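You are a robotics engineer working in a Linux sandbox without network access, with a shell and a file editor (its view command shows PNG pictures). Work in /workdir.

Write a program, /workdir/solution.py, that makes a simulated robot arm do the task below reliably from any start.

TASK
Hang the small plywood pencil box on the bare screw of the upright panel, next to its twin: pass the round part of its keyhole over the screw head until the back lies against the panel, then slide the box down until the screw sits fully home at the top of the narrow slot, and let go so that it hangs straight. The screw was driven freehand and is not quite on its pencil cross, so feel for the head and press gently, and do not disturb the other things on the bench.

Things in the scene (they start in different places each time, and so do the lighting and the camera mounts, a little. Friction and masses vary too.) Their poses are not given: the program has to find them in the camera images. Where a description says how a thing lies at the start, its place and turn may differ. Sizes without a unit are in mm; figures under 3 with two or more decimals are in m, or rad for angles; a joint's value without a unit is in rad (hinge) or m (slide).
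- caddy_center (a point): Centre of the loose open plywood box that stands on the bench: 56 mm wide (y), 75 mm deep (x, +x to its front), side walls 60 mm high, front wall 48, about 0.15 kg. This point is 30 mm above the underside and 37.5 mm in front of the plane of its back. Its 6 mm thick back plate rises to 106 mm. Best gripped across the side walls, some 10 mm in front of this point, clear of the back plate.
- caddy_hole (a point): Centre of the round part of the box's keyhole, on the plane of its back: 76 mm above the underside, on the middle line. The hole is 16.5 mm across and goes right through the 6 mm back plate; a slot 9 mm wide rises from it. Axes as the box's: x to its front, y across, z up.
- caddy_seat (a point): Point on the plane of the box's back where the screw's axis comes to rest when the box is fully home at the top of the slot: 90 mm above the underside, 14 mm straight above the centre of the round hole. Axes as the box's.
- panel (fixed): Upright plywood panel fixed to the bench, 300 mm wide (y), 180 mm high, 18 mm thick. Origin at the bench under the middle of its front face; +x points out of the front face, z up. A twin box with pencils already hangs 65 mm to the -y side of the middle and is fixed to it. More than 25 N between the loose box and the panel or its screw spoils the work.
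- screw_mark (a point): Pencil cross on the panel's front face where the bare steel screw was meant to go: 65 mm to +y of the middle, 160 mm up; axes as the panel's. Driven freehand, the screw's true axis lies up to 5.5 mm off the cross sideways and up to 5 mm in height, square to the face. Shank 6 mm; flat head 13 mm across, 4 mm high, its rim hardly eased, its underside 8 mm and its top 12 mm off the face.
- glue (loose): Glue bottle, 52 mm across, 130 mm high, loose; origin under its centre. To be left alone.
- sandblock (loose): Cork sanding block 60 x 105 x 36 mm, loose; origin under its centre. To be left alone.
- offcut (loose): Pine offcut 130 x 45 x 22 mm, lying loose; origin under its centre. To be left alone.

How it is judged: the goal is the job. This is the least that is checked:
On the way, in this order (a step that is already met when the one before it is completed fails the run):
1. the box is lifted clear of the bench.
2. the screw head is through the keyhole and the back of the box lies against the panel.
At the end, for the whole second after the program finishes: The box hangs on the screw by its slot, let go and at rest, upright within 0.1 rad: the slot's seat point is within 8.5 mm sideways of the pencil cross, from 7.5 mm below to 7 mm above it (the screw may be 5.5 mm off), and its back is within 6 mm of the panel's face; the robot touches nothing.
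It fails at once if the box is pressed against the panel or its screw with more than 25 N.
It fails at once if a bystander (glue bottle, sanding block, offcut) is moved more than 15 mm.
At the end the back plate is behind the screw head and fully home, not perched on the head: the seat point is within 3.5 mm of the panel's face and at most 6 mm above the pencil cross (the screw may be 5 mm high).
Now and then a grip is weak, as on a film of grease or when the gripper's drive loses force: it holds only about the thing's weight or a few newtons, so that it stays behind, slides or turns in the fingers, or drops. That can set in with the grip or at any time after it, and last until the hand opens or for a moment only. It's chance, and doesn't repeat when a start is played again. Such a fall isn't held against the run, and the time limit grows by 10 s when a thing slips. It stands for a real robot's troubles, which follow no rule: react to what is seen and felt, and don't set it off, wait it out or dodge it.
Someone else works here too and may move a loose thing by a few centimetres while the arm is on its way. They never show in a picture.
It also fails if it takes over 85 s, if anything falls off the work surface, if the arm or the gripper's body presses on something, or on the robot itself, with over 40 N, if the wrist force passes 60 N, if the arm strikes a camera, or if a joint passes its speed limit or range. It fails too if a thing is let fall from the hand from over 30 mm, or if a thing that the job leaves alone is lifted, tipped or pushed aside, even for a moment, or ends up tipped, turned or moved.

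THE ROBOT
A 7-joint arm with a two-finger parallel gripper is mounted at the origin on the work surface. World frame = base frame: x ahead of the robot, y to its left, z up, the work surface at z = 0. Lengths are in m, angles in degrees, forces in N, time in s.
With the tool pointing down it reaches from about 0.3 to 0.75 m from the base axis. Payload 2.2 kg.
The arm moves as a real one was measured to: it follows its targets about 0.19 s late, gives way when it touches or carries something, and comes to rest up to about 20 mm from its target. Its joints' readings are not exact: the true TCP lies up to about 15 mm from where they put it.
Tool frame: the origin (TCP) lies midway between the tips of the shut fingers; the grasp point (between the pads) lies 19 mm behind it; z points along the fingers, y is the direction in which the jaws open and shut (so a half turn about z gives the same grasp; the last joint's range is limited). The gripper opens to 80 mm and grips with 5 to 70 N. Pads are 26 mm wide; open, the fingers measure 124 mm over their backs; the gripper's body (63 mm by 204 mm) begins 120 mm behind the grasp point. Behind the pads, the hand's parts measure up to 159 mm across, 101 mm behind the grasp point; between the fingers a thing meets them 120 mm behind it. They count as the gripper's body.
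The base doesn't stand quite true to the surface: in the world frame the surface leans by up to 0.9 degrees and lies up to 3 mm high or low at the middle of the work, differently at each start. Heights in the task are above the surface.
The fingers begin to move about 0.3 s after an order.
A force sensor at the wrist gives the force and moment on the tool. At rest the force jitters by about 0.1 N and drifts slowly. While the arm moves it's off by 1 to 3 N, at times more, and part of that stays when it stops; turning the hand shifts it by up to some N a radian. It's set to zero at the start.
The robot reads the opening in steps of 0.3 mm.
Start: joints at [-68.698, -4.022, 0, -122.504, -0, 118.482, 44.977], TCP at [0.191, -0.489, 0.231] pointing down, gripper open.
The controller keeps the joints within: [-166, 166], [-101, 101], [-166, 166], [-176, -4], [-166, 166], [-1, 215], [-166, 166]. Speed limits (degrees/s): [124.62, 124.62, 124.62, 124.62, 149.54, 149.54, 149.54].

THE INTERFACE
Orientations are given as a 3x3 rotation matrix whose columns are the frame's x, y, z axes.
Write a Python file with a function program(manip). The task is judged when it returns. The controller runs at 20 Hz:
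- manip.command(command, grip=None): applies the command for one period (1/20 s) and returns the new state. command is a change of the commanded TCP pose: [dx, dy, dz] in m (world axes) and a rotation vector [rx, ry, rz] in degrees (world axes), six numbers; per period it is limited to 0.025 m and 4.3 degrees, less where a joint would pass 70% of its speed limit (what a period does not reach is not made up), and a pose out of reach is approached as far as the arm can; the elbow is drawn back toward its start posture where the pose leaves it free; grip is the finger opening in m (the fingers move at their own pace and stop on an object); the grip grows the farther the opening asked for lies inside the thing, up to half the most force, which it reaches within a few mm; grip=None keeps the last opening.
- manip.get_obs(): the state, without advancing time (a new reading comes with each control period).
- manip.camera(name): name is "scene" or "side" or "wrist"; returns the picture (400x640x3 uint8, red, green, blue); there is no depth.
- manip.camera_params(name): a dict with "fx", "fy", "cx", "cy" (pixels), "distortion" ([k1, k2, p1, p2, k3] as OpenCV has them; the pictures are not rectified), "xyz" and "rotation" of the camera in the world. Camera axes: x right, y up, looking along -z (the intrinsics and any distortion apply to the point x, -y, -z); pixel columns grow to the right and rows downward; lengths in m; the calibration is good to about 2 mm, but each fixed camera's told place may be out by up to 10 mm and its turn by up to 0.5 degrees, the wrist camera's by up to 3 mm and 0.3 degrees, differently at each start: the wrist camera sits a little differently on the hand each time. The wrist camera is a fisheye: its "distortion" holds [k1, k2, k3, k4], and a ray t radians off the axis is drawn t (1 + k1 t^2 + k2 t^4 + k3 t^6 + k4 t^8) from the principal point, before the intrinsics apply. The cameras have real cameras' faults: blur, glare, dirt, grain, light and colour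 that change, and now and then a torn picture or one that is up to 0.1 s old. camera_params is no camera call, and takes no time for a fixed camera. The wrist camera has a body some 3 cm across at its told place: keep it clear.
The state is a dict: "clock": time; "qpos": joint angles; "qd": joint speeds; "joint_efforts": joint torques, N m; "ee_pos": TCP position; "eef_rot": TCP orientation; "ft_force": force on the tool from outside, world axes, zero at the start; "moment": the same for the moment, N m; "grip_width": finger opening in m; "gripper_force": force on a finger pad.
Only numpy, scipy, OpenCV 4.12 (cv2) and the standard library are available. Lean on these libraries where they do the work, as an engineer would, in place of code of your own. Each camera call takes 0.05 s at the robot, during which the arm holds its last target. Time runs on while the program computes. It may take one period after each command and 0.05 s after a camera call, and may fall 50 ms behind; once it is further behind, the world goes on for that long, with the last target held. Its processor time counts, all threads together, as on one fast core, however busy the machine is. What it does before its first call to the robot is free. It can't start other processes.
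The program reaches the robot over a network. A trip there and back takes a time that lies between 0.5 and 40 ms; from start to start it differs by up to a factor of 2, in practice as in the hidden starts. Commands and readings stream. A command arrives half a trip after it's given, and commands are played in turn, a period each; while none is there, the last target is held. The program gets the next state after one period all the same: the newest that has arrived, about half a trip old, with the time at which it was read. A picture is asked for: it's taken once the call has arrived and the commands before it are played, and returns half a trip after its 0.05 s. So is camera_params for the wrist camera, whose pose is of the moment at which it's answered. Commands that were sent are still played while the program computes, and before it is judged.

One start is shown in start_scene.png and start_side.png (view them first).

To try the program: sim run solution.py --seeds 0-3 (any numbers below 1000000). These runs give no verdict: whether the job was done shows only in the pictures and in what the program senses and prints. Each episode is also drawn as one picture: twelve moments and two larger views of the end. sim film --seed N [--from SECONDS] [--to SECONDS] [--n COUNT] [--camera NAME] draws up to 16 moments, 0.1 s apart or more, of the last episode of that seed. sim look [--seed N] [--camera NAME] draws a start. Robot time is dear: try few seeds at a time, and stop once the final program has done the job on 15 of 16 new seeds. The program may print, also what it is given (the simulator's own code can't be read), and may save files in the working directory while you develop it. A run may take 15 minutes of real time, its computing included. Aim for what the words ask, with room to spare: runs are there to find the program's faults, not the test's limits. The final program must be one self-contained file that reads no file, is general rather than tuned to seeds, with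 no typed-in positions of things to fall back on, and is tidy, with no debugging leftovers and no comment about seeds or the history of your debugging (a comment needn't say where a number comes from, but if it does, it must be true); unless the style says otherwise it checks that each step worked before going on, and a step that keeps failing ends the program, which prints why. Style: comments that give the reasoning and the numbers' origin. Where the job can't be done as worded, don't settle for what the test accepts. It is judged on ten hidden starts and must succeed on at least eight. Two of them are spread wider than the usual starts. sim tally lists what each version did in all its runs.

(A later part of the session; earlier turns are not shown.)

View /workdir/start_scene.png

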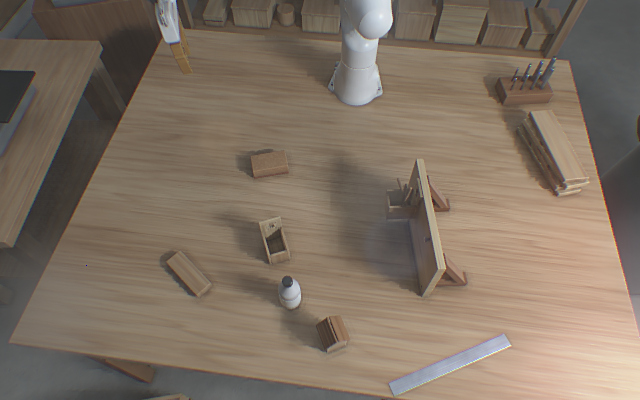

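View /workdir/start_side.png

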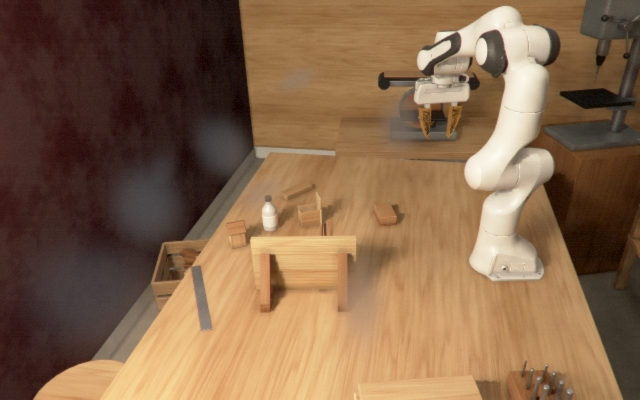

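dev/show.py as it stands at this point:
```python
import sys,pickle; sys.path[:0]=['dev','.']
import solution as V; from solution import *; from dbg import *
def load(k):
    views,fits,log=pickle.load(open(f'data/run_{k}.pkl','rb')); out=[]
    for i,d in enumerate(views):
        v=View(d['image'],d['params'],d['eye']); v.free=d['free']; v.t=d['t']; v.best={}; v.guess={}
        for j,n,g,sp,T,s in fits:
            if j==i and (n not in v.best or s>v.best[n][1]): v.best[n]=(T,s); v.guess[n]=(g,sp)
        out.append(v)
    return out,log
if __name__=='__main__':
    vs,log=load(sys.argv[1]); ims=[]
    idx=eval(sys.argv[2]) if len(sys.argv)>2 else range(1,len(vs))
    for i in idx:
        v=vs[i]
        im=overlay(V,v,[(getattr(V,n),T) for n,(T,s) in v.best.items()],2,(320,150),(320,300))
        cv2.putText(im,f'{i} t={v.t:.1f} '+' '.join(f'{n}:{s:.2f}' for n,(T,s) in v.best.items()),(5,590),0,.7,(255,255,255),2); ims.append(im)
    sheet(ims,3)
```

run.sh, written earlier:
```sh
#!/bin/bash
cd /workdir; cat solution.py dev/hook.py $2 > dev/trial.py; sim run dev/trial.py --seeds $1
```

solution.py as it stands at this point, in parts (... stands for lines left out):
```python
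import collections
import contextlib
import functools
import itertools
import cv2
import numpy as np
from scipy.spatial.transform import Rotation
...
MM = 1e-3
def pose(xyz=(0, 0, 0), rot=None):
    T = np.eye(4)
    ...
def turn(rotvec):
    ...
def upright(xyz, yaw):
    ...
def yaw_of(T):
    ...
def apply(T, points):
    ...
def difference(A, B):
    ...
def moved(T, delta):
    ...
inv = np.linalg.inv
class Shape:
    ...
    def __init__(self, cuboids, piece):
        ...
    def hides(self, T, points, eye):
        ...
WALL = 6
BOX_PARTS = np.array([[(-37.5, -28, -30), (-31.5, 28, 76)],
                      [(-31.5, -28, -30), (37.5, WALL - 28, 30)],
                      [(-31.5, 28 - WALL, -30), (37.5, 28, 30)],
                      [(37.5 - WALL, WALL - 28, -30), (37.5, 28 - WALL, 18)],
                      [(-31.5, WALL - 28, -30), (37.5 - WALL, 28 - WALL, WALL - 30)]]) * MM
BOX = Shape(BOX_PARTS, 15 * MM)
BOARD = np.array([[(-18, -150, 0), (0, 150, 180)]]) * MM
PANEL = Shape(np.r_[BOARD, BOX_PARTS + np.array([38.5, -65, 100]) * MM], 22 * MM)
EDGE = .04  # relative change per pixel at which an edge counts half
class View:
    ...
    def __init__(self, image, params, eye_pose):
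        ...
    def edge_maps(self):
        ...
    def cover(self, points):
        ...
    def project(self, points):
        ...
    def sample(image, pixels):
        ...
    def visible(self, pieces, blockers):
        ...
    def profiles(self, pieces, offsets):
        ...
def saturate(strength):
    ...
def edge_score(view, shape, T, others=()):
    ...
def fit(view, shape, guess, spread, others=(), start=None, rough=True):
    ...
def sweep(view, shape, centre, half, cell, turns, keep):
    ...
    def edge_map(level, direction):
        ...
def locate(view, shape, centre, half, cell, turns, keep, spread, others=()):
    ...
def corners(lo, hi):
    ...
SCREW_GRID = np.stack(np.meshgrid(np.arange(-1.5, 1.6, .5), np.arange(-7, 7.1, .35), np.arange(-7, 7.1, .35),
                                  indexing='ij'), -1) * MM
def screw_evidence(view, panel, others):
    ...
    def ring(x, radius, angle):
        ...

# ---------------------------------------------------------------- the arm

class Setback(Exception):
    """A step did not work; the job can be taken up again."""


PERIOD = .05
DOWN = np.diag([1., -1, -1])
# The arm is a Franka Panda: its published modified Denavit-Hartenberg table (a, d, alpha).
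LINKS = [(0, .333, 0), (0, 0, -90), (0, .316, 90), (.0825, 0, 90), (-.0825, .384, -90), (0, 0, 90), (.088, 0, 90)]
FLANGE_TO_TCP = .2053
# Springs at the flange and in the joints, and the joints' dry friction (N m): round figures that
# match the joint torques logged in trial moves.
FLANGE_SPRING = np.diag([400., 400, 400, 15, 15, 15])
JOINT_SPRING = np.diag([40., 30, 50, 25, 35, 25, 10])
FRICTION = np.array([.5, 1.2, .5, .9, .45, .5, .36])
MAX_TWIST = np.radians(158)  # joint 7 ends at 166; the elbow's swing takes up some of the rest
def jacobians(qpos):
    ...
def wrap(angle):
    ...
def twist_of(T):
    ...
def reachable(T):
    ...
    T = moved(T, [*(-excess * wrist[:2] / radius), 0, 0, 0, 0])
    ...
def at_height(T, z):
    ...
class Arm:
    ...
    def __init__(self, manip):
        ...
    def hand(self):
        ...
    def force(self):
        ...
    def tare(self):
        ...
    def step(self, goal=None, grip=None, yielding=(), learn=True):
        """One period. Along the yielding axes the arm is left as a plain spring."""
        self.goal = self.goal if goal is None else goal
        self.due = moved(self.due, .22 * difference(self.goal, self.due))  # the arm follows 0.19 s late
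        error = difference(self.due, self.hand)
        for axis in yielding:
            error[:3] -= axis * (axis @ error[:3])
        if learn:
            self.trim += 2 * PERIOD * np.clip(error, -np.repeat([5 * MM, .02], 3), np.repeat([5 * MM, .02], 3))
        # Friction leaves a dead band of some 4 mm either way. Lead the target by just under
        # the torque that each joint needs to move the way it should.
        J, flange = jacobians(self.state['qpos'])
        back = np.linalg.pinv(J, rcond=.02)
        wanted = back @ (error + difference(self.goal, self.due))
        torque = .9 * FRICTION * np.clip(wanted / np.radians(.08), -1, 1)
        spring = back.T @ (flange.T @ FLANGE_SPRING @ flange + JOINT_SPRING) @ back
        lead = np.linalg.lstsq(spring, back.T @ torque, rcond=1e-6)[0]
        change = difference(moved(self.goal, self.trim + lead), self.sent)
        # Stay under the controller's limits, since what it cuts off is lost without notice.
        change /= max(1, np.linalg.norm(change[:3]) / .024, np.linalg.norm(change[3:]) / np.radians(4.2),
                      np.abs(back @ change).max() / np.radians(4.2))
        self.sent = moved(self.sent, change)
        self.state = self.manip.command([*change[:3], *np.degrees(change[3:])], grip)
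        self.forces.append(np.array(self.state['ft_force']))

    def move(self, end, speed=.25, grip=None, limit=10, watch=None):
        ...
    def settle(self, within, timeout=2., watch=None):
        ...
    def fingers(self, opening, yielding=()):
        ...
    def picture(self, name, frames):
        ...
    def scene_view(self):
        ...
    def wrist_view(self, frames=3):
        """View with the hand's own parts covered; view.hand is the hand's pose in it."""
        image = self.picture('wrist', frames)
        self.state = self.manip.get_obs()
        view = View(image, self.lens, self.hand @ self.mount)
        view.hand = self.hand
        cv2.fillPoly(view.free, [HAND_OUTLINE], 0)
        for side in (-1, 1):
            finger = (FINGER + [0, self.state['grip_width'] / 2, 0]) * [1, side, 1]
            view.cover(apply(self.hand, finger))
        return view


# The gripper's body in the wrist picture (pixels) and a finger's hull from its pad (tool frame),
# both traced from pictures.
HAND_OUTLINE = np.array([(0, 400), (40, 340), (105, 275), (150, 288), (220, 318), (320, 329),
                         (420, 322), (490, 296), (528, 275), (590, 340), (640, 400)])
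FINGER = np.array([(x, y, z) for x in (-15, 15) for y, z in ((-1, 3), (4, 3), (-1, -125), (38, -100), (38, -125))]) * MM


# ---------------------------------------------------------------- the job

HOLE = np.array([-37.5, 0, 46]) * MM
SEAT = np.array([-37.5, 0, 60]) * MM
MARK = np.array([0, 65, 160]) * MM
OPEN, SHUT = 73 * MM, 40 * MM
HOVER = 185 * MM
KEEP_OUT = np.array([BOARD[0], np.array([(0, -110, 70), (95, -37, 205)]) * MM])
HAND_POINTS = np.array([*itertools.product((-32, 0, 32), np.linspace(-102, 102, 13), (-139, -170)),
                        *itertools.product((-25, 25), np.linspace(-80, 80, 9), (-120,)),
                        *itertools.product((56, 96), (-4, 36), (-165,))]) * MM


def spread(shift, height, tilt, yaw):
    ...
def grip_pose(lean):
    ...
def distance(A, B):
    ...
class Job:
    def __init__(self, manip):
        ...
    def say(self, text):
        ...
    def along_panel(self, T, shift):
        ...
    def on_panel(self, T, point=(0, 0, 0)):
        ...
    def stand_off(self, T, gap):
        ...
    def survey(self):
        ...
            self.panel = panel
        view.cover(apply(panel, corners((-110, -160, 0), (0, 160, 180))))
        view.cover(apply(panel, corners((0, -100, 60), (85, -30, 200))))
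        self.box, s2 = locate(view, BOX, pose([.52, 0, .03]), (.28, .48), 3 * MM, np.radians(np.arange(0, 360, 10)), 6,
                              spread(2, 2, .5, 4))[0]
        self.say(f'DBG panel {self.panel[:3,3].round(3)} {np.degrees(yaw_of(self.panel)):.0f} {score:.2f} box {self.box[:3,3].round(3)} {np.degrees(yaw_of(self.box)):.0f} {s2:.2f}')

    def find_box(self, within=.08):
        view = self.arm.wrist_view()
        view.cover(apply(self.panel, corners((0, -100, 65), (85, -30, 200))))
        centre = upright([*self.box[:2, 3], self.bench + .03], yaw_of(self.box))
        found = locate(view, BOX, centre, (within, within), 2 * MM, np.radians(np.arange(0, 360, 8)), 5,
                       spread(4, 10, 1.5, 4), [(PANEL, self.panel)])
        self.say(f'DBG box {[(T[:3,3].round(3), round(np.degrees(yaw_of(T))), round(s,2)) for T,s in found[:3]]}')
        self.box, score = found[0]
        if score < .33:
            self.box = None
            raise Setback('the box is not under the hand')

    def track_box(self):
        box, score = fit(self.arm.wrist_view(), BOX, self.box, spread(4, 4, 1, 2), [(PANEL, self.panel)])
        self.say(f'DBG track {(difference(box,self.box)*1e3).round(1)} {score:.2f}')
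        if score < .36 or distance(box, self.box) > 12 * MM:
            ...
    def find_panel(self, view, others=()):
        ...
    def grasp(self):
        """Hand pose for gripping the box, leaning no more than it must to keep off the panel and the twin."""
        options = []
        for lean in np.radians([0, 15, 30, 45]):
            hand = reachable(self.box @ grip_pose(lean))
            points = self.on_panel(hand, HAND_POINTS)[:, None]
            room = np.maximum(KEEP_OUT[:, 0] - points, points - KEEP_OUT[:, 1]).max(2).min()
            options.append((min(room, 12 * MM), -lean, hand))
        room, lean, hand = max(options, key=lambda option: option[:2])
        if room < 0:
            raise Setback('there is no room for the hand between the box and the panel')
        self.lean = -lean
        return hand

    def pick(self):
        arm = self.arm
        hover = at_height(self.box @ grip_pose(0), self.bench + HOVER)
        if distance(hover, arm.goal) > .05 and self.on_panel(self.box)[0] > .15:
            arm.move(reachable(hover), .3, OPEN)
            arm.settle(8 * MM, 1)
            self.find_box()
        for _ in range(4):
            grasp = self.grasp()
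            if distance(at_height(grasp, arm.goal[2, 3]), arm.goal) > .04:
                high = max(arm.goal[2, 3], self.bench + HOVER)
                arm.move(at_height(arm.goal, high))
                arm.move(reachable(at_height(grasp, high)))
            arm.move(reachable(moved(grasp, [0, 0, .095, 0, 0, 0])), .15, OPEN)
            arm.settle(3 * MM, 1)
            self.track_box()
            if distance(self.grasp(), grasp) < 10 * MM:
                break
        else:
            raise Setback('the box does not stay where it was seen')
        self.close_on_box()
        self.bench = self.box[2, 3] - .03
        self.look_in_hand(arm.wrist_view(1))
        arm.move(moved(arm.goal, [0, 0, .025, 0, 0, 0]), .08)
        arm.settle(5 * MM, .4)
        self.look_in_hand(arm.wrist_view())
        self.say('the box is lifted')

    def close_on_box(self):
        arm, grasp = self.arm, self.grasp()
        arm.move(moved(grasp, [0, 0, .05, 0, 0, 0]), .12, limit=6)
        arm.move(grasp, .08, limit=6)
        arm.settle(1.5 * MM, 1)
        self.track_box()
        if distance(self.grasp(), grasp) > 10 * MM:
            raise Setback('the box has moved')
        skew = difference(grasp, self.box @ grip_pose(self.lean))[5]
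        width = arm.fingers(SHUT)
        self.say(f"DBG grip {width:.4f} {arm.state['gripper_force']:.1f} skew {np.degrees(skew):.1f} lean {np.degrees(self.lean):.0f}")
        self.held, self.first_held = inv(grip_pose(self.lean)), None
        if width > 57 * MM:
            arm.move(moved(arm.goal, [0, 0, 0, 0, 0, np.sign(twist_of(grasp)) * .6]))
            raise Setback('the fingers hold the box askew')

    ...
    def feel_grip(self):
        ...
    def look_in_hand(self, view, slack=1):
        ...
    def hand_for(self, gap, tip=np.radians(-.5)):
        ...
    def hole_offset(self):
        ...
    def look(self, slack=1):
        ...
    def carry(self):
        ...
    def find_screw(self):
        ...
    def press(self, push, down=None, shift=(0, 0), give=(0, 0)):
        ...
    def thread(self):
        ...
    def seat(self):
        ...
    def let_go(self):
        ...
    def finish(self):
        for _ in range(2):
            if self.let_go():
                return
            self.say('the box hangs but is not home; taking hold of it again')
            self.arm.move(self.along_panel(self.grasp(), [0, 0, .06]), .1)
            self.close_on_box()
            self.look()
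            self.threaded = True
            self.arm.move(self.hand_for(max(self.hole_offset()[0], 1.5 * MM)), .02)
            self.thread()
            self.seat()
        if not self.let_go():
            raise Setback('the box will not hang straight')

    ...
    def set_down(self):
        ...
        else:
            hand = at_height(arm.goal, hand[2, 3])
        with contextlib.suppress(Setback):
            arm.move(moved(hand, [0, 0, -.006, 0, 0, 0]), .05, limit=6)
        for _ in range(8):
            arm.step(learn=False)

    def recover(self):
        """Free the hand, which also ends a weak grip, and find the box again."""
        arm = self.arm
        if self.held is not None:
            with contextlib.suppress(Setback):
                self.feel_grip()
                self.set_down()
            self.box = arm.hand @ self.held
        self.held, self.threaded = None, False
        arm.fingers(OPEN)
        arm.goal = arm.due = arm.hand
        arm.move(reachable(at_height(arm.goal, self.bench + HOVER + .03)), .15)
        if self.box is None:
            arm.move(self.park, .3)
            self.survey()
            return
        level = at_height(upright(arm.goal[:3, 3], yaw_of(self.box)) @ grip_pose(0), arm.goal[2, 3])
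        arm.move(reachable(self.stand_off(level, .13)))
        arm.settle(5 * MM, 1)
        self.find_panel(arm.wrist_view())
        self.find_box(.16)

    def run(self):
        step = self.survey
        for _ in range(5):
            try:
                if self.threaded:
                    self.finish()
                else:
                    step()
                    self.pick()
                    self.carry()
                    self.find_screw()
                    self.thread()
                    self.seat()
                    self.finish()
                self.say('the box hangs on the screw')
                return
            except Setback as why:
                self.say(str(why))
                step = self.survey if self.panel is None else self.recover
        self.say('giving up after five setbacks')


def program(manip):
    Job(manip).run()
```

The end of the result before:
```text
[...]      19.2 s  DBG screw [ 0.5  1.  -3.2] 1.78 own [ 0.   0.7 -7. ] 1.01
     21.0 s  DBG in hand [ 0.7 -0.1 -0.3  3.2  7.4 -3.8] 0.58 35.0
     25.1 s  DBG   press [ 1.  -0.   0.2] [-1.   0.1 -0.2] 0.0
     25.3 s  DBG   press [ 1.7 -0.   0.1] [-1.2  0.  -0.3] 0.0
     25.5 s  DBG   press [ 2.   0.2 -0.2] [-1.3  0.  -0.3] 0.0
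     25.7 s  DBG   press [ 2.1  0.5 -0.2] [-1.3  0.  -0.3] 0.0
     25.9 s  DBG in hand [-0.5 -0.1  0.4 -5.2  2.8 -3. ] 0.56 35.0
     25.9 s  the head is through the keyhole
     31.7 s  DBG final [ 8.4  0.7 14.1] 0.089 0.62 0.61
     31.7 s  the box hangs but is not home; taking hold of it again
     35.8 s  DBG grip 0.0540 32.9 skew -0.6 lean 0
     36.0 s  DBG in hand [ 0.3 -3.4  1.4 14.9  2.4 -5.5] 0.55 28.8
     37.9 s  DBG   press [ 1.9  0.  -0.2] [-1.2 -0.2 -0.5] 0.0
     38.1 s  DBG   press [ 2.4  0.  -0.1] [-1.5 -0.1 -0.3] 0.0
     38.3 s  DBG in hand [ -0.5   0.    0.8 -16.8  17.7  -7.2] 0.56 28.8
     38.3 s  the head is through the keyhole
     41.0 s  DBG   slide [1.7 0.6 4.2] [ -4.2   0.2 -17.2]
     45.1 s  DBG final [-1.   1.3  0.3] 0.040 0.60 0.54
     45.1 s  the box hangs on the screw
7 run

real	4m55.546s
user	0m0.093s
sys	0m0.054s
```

```bash
cd /workdir; ls -t pics | head -8; sim film --seed 10 --from 12.8 --to 15.5 --n 12 --camera side; python3 - <<'E'
import sys; sys.path[:0]=['dev','.']
from show import *
np.set_printoptions(precision=1,suppress=True,linewidth=200)
ims=[]
for k,idx in ((2183530,(6,7,9)),(2180441,(8,9,11)),(2197833,(10,11,12))):
    vs,log=load(k)
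    for i in idx:
        v=vs[i]; im=overlay(V,v,[(getattr(V,n),T) for n,(T,s) in v.best.items()],2,(320,170),(320,300)); cv2.putText(im,f'{k} {i} t={v.t:.1f}',(5,590),0,.7,(255,255,255),2); ims.append(im)
sheet(ims,3)
vs,log=load(2181881)
P=vs[9].best['PANEL'][0]
for o in log:
    if 25.5<o['clock']<28.7: print(round(o['clock'],2),apply(inv(P),o['ee_pos'])*1e3,o['ft_force']@P[:3,:3])
for v in vs[7:]:
    if 'PANEL' in v.best: print(round(v.t,1),apply(inv(v.best['PANEL'][0])@v.best['BOX'][0],HOLE)*1e3, apply(v.best['PANEL'][0],MARK)*1e3)
E
```

View /workdir/m.png

```text
film_36_15.png
film_36_14.png
film_36_13.png
film_36_12.png
film_36_11.png
film_36_10.png
film_36_9.png
film_29_8.png
picture: /workdir/pics/part_0_10.png
25.52 [ 52.6  69.3 121.3] [ 0.1 -0.4 -2.3]
25.57 [ 52.1  69.4 121.3] [ 0.1 -0.7 -2.2]
25.62 [ 51.5  69.4 121.3] [ 0.1 -0.5 -1.9]
25.68 [ 51.   69.4 121.3] [-0.  -0.4 -2.1]
25.73 [ 50.7  69.5 121.4] [-0.1 -0.3 -2.2]
25.77 [ 50.7  69.5 121.4] [-0.2 -0.5 -2.2]
25.82 [ 51.   69.4 121.3] [-0.4 -0.6 -2.4]
25.88 [ 51.5  69.4 121.3] [-0.1 -0.7 -2.2]
25.93 [ 52.   69.4 121.3] [-0.  -0.4 -2.3]
25.98 [ 52.5  69.3 121.3] [-0.1 -0.4 -2.2]
26.02 [ 52.7  69.3 121.3] [ 0.1 -0.6 -2.2]
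26.07 [ 52.6  69.3 121.3] [ 0.1 -0.7 -2.2]
26.12 [ 52.3  69.3 121.3] [ 0.2 -0.3 -2.3]
26.18 [ 51.8  69.4 121.3] [-0.1 -0.2 -2.4]
26.23 [ 51.1  69.4 121.3] [ 0.1 -0.3 -2.3]
26.27 [ 50.3  69.5 121.3] [-0.1 -0.6 -2.3]
26.32 [ 49.6  69.5 121.3] [-0.2 -0.2 -2.2]
26.38 [ 48.9  69.6 121.3] [-0.  -0.3 -2.3]
26.43 [ 48.2  69.6 121.3] [ 0.1 -0.3 -2.4]
26.48 [ 47.5  69.5 121.2] [-0.1 -0.1 -1.9]
26.52 [ 46.9  69.3 121. ] [-0.1 -0.3 -1.7]
26.57 [ 46.4  69.  120.8] [ 0.1 -0.5 -2.3]
26.62 [ 45.9  68.8 120.6] [-0.1 -0.6 -2.4]
26.68 [ 45.4  68.8 120.6] [ 0.  -0.4 -2.4]
26.73 [ 45.   68.8 120.6] [ 0.1 -0.6 -2.6]
26.77 [ 44.5  68.9 120.6] [-0.1 -0.7 -2.2]
26.82 [ 44.1  68.9 120.6] [ 0.1 -0.6 -2.4]
26.88 [ 43.6  68.9 120.6] [-0.4 -0.3 -2.2]
26.93 [ 43.2  68.9 120.6] [-0.1 -0.5 -2. ]
26.98 [ 42.7  69.  120.6] [-0.3 -0.6 -2.1]
27.02 [ 42.2  69.  120.6] [-0.1 -0.7 -2.2]
27.07 [ 41.7  69.  120.6] [ 0.4 -0.3 -2.1]
27.12 [ 41.2  69.1 120.6] [ 0.1 -0.6 -2.3]
27.18 [ 40.8  69.1 120.7] [ 0.1 -0.6 -2.4]
27.23 [ 40.3  69.1 120.7] [-0.3 -0.6 -2.1]
27.27 [ 39.8  69.1 120.7] [ 0.1 -0.6 -2.1]
27.32 [ 39.3  69.2 120.7] [-0.1 -0.8 -2. ]
27.38 [ 38.8  69.2 120.7] [ 0.  -0.4 -2. ]
27.43 [ 38.3  69.2 120.7] [ 0.2 -0.4 -2.3]
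27.48 [ 37.8  69.2 120.7] [ 0.1 -0.2 -2. ]
27.52 [ 37.3  69.3 120.7] [ 0.2 -0.4 -2.1]
27.57 [ 36.9  69.3 120.7] [ 0.1 -0.4 -2.2]
27.62 [ 36.4  69.3 120.7] [ 0.  -0.3 -2.1]
27.68 [ 35.9  69.2 120.7] [-0.1 -0.4 -2.2]
27.73 [ 35.4  69.2 120.7] [-0.3 -0.7 -2.3]
27.77 [ 34.9  69.3 120.7] [-0.2 -0.3 -2.4]
27.82 [ 34.4  69.3 120.7] [-0.  -0.5 -2.3]
27.88 [ 33.9  69.3 120.7] [-0.1 -0.6 -2.5]
27.93 [ 33.5  69.3 120.7] [ 0.1 -0.7 -2.4]
27.98 [ 33.   69.3 120.7] [ 0.1 -0.7 -2.3]
28.02 [ 32.6  69.3 120.7] [ 1.3 -0.2 -2.9]
28.07 [ 32.6  69.3 120.7] [ 1.5 -0.5 -2.3]
28.12 [ 32.6  69.3 120.7] [ 1.4 -0.1 -2.6]
28.18 [ 32.6  69.3 120.7] [ 1.6 -0.4 -2.6]
28.23 [ 32.6  69.3 120.7] [ 1.5 -0.2 -2.6]
28.27 [ 32.5  69.3 120.6] [ 1.8 -0.2 -3. ]
28.32 [ 32.5  69.3 120.7] [ 2.  -0.2 -3.2]
28.38 [ 32.5  69.3 120.7] [ 2.2 -0.1 -3.2]
28.43 [ 32.4  69.3 120.7] [ 2.4 -0.3 -3.3]
28.48 [ 32.4  69.3 120.7] [ 2.5 -0.2 -3.3]
28.52 [ 32.4  69.3 120.6] [ 2.6 -0.2 -3.3]
28.57 [ 32.3  69.3 120.6] [ 2.7 -0.3 -3.3]
17.9 [ 69.5  69.5 163.1] [482.8 130.4 160.8]
20.2 [ 52.2  65.2 162.4] [484.2 132.8 161.5]
22.1 [ 21.5  67.4 163.4] [485.3 133.3 162.8]
28.6 [  0.4  69.4 166. ] [486.2 134.4 164.3]
34.5 [  1.   69.  148.8] [486.2 133.  163.5]
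```

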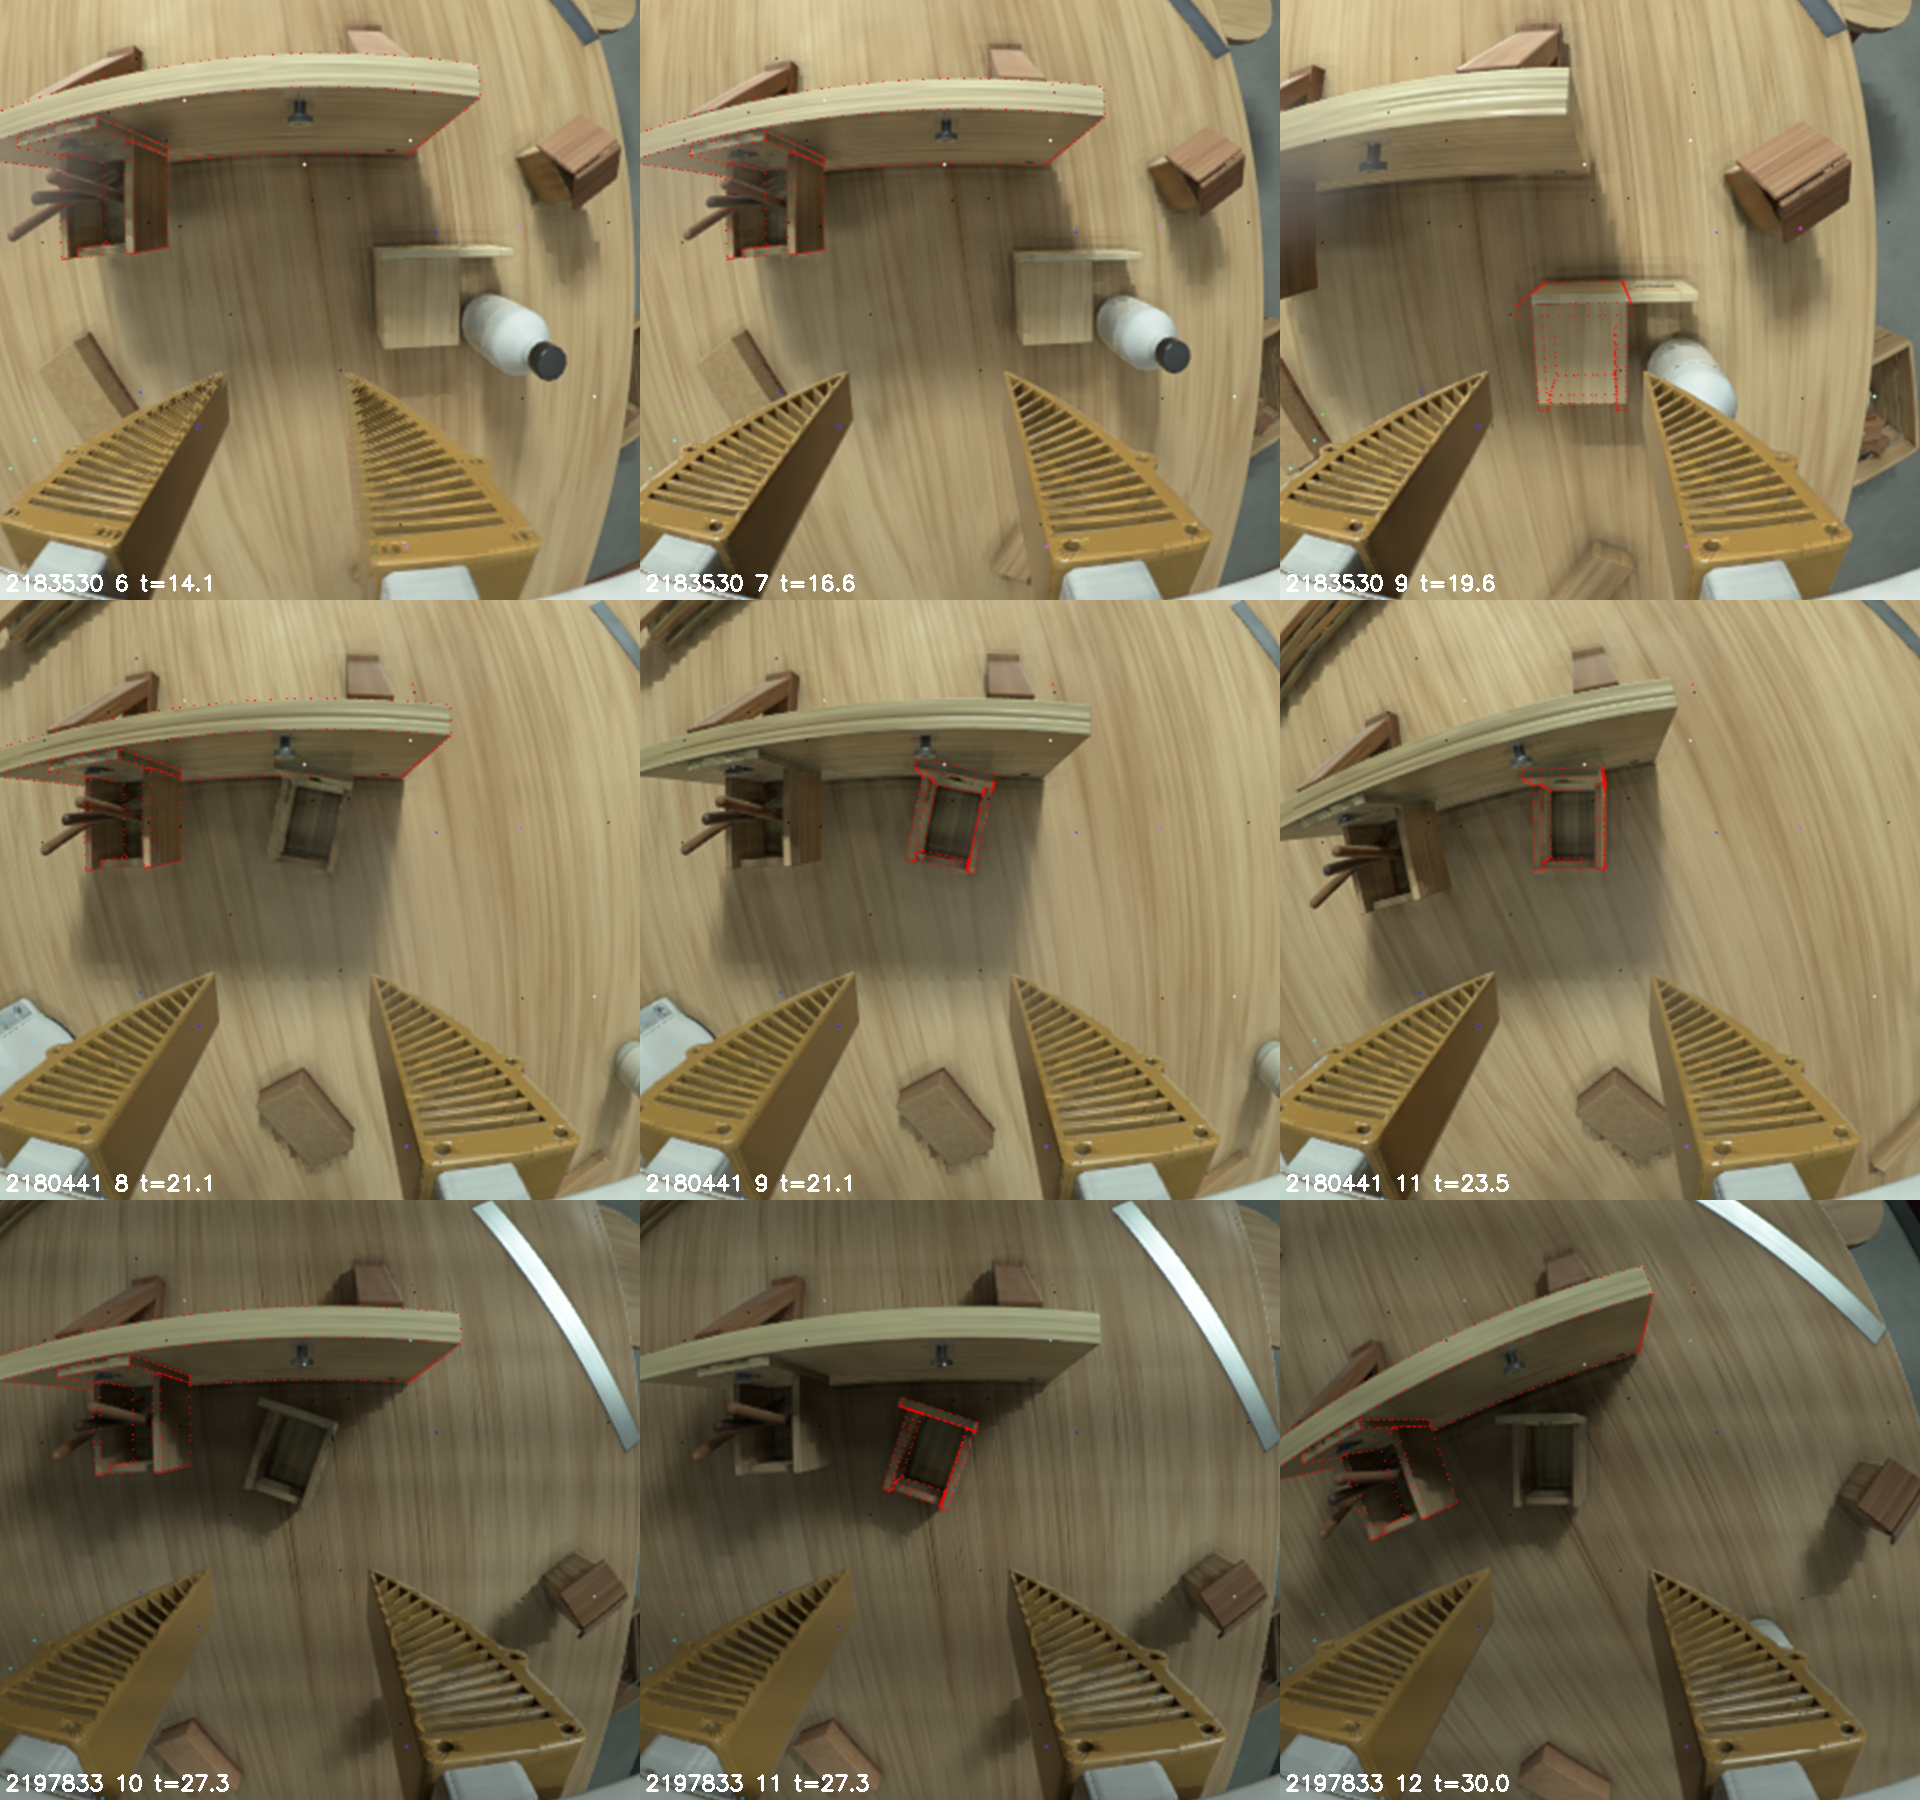

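```bash
cd /workdir; cat > dev/t6.py <<'E'
import sys,glob,pickle; sys.path[:0]=['dev','.']
from solution import *
np.set_printoptions(precision=1,suppress=True,linewidth=200)
for f in sorted(glob.glob('data/run_*')):
    views,fits,log=pickle.load(open(f,'rb'))
    P=[x for x in fits if x[1]=='PANEL'][-1][4]
    p=np.array([apply(inv(P),apply(pose(o['ee_pos'],o['eef_rot']),[.035,0,-.048])) for o in log])*1e3; w=np.array([o['grip_width'] for o in log])
    near=np.where((p[:,0]<15)&(w<.056)&(w>.05)&(p[:,2]>130))[0]
    if len(near)<60: continue
    F=np.array([o['ft_force']@P[:3,:3] for o in log]); F-=F[near[0]-8:near[0]].mean(0)
    ins=near[(p[near,0]>p[near[-1],0]+2)]
    print(f[9:],'entry-seat',p[near[0]]-p[near[-5]]-[0,0,14],'x limit cycle',p[near[0]-25:near[0]-10,0].std().round(2),'F',np.abs(F[ins]).max(0))
E
python3 dev/t6.py
```

```text
2112030.pkl entry-seat [14.5 -0.2  0.6] x limit cycle 0.42 F [0.4 0.5 0.4]
2123560.pkl entry-seat [21.8  0.5  2.1] x limit cycle 0.65 F [3.1 1.4 4. ]
2136143.pkl entry-seat [17.2 -1.  -0.4] x limit cycle 0.65 F [0.8 0.5 0.5]
2157325.pkl entry-seat [15.7  1.2  1.5] x limit cycle 0.23 F [0.4 0.6 0.5]
2171008.pkl entry-seat [11.1 -0.5  2.9] x limit cycle 0.26 F [0.4 0.5 0.4]
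2177432.pkl entry-seat [17.5 -1.7 -6.9] x limit cycle 0.14 F [3.2 1.2 1.2]
2181881.pkl entry-seat [18.9 -1.6 -1.3] x limit cycle 1.51 F [0.5 0.5 0.6]
2182490.pkl entry-seat [15.3 -1.   1.4] x limit cycle 0.48 F [0.3 0.3 0.5]
2185100.pkl entry-seat [14.4 -0.8  0.4] x limit cycle 0.11 F [0.5 0.4 0.6]
2185317.pkl entry-seat [14.1 -1.   0.6] x limit cycle 0.52 F [0.6 0.4 0.5]
2186167.pkl entry-seat [12.2 -0.6  1.4] x limit cycle 0.3 F [0.4 0.8 0.4]
2201802.pkl entry-seat [14.5 -0.8  1.4] x limit cycle 0.49 F [0.4 0.4 0.4]
2218342.pkl entry-seat [10.1 -0.1  0.3] x limit cycle 0.87 F [0.8 0.3 0.3]
```

```bash
cd /workdir; python3 - <<'E'
s=open('solution.py').read()
def rep(a,b):
    global s
    assert s.count(a)==1,(a,s.count(a)); s=s.replace(a,b)
rep("torque = .9 * FRICTION * np.clip(wanted / np.radians(.08), -1, 1)","torque = .82 * FRICTION * np.clip(wanted / np.radians(.09), -1, 1)")
rep('''PERIOD = .05''','''class Impasse(Exception):
    """The job cannot go on."""


PERIOD = .05''')
rep("KEEP_OUT = np.array([BOARD[0], np.array([(0, -110, 70), (95, -37, 205)]) * MM])",
    "KEEP_OUT = np.r_[PANEL.cuboids, np.array([[(15, -85, 130), (66, -44, 202)], [(0, 53, 148), (12, 77, 172)]]) * MM]\nLYING = [(turn([np.pi / 2, 0, 0]), .028), (turn([-np.pi / 2, 0, 0]), .028), (turn([0, np.pi / 2, 0]), .0375), (turn([0, -np.pi / 2, 0]), .0375)]")
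rep("""                        *itertools.product((56, 96)""","""                        *itertools.product((-13, 13), (-42, 42), (0,)), *itertools.product((-15, 15), (-60, 60), (-70,)),
                        *itertools.product((56, 96)""")
rep("def find_box(self, within=.08):","def find_box(self, within=.08, fallen=False):")
rep('''        self.box, score = found[0]
''','''        self.box, score = found[0]
        if fallen:
            lying = [locate(view, BOX, pose([*centre[:2, 3], self.bench + height], rot), (within, within), 2.5 * MM,
                            np.radians(np.arange(0, 360, 10)), 2, spread(4, 6, 1.5, 4), [(PANEL, self.panel)])[0]
                     for rot, height in LYING]
            self.say(f'DBG lying {[(T[:3,3].round(3), round(s,2)) for T,s in lying]}')
            if max(s for _, s in lying) > max(score + .05, .4):
                raise Impasse('the box has fallen over')
''')
rep("raise Setback('there is no room","raise Impasse('there is no room")
rep('''    def pick(self):
        arm = self.arm
        hover = at_height(self.box @ grip_pose(0), self.bench + HOVER)
        if distance(hover, arm.goal) > .05 and self.on_panel(self.box)[0] > .15:
            arm.move(reachable(hover), .3, OPEN)
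            arm.settle(8 * MM, 1)
            self.find_box()
''','''    def hover_over(self, box, height):
        self.arm.move(reachable(self.stand_off(at_height(upright(box[:3, 3], yaw_of(box)) @ grip_pose(0), self.bench + height), .13)), .3, OPEN)
        self.arm.settle(6 * MM, 1)

    def pick(self):
        arm = self.arm
''')
rep("arm.move(reachable(moved(grasp, [0, 0, .095, 0, 0, 0])), .15, OPEN)","arm.move(reachable(grasp @ pose([0, 0, -.095])), .15, OPEN)")
rep("arm.move(moved(grasp, [0, 0, .05, 0, 0, 0]), .12, limit=6)","arm.move(grasp @ pose([0, 0, -.05]), .12, limit=6)")
rep("arm.move(reachable(at_height(grasp, high)))","arm.move(reachable(at_height(grasp @ pose([0, 0, -.095]), high)))")
rep("self.arm.move(self.along_panel(self.grasp(), [0, 0, .06]), .1)","self.arm.move(self.grasp() @ pose([0, 0, -.06]), .1)")
s=s[:s.index("    def recover(self):")]+'''    def recover(self):
        """Free the hand, which also ends a weak grip, and find the box again."""
        arm, fallen = self.arm, False
        if self.held is not None:
            try:
                self.feel_grip()
                self.set_down()
            except Setback:
                fallen = True
            self.box = arm.hand @ self.held
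        self.held = None
        arm.fingers(OPEN)
        arm.goal = arm.due = arm.hand
        arm.move(reachable(at_height(arm.goal, self.bench + HOVER + .03)), .15)
        if self.box is None:
            arm.move(self.park, .3)
            return
        self.hover_over(self.box, HOVER + .03)
        self.find_panel(arm.wrist_view())
        self.find_box(.16, fallen or self.box[2, 3] > self.bench + .06)

    def attempt(self, again):
        if not self.threaded:
            if again:
                self.recover()
            if self.box is None:
                self.survey()
                self.hover_over(self.box, HOVER)
                self.find_box()
            self.pick()
            self.carry()
            self.find_screw()
            self.thread()
            self.seat()
        self.finish()

    def run(self):
        for count in range(5):
            try:
                self.attempt(count > 0)
                return
            except Setback as why:
                self.say(str(why))
            # Lost at the screw, the box may have caught on the head: look there first.
            if self.held is not None and self.screw is not None and self.arm.state['grip_width'] < 50 * MM:
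                self.threaded |= np.linalg.norm(self.hole_offset()) < 12 * MM
        raise Impasse('five attempts have failed')


def program(manip):
    job = Job(manip)
    try:
        job.run()
        job.say('done: the box hangs on the screw')
    except Impasse as why:
        job.say(f'stopped: {why}')
'''
open('solution.py','w').write(s)
E
(time dev/run.sh 100-107) > log1.txt 2>&1;  grep -v "DBG\|drawn\|printed\|is lifted" log1.txt | cut -c1-250; grep "final\|slide" log1.txt
```

```text
seed 100: ran (32.18 s, 1.11 s of it while the program computed)
  peaks (forces smoothed over 0.04 s; joint_speed as a share of its limit): {'wrist_N': 4.14, 'joint_speed': 0.4}
    key 2211080
     25.2 s  the head is through the keyhole
     30.8 s  done: the box hangs on the screw
seed 101: ran (45.88 s, 1.43 s of it while the program computed)
  peaks (forces smoothed over 0.04 s; joint_speed as a share of its limit): {'wrist_N': 9.27, 'joint_speed': 0.47}
    key 2228301
     10.6 s  the grip has lost its force
     38.9 s  the head is through the keyhole
     44.5 s  done: the box hangs on the screw
seed 102: ran (34.37 s, 1.0 s of it while the program computed)
  peaks (forces smoothed over 0.04 s; joint_speed as a share of its limit): {'wrist_N': 4.5, 'joint_speed': 0.43}; upsets: ['caddy was moved 26 mm at 3.3 s']
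    key 2178595
     27.0 s  the head is through the keyhole
     33.1 s  done: the box hangs on the screw
seed 103: ran (33.23 s, 1.18 s of it while the program computed)
  peaks (forces smoothed over 0.04 s; joint_speed as a share of its limit): {'wrist_N': 5.02, 'joint_speed': 0.37}; upsets: ['caddy was moved 18 mm at 1.8 s']
    key 2165523
     26.0 s  the head is through the keyhole
     31.9 s  done: the box hangs on the screw
seed 104: ran (32.54 s, 0.9 s of it while the program computed)
  peaks (forces smoothed over 0.04 s; joint_speed as a share of its limit): {'wrist_N': 4.16, 'joint_speed': 0.39}
    key 2205003
     25.1 s  the head is through the keyhole
     31.2 s  done: the box hangs on the screw
seed 105: ran (35.39 s, 1.28 s of it while the program computed)
  peaks (forces smoothed over 0.04 s; joint_speed as a share of its limit): {'wrist_N': 4.64, 'joint_speed': 0.5}; upsets: ['caddy was moved 29 mm at 4.7 s']
    key 2201213
     28.1 s  the head is through the keyhole
     34.1 s  done: the box hangs on the screw
seed 106: ran (34.92 s, 1.48 s of it while the program computed)
  peaks (forces smoothed over 0.04 s; joint_speed as a share of its limit): {'wrist_N': 4.8, 'joint_speed': 0.5}
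    key 2146811
     27.8 s  the head is through the keyhole
     33.6 s  done: the box hangs on the screw
seed 107: ran (32.47 s, 1.14 s of it while the program computed)
  peaks (forces smoothed over 0.04 s; joint_speed as a share of its limit): {'wrist_N': 3.7, 'joint_speed': 0.35}
    key 2213687
     24.8 s  the head is through the keyhole
     31.1 s  done: the box hangs on the screw
8 run

real	4m14.929s
user	0m0.070s
sys	0m0.025s
     27.1 s  DBG   slide [ 2.9 -0.9  4.4] [ -0.6   0.7 -14.7]
     30.8 s  DBG final [ 2.1  0.3 -0.7] 0.044 0.50 0.56
     40.7 s  DBG   slide [ 2.5 -1.9  5.9] [ -2.1   0.4 -12.6]
     44.5 s  DBG final [ 2.2 -1.4 -0.5] 0.019 0.56 0.61
     29.0 s  DBG   slide [ 3.2 -1.   4.8] [ -0.6   0.8 -14.4]
     33.1 s  DBG final [ 2.2 -0.4 -0.7] 0.052 0.55 0.51
     27.9 s  DBG   slide [ 2.9 -2.   5.5] [ -1.    0.2 -14.1]
     31.9 s  DBG final [ 1.9 -2.1 -1. ] 0.017 0.54 0.50
     27.2 s  DBG   slide [ 2.8 -1.2  4.5] [ -0.4   0.1 -13.2]
     31.2 s  DBG final [ 2.3 -0.8 -0.1] 0.019 0.51 0.59
     30.1 s  DBG   slide [ 3.  -1.3  5.1] [ -0.4   0.6 -14.1]
     34.1 s  DBG final [ 0.4  0.7 -0.7] 0.009 0.61 0.54
     29.8 s  DBG   slide [ 2.4 -0.7  4.6] [ -0.4   1.6 -14.1]
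     33.6 s  DBG final [ 0.2 -0.6 -0.5] 0.043 0.60 0.49
     27.1 s  DBG   slide [ 2.3 -0.   4.6] [ -0.6   0.5 -15.2]
     31.1 s  DBG final [ 2.   0.9 -2.4] 0.010 0.56 0.55
```

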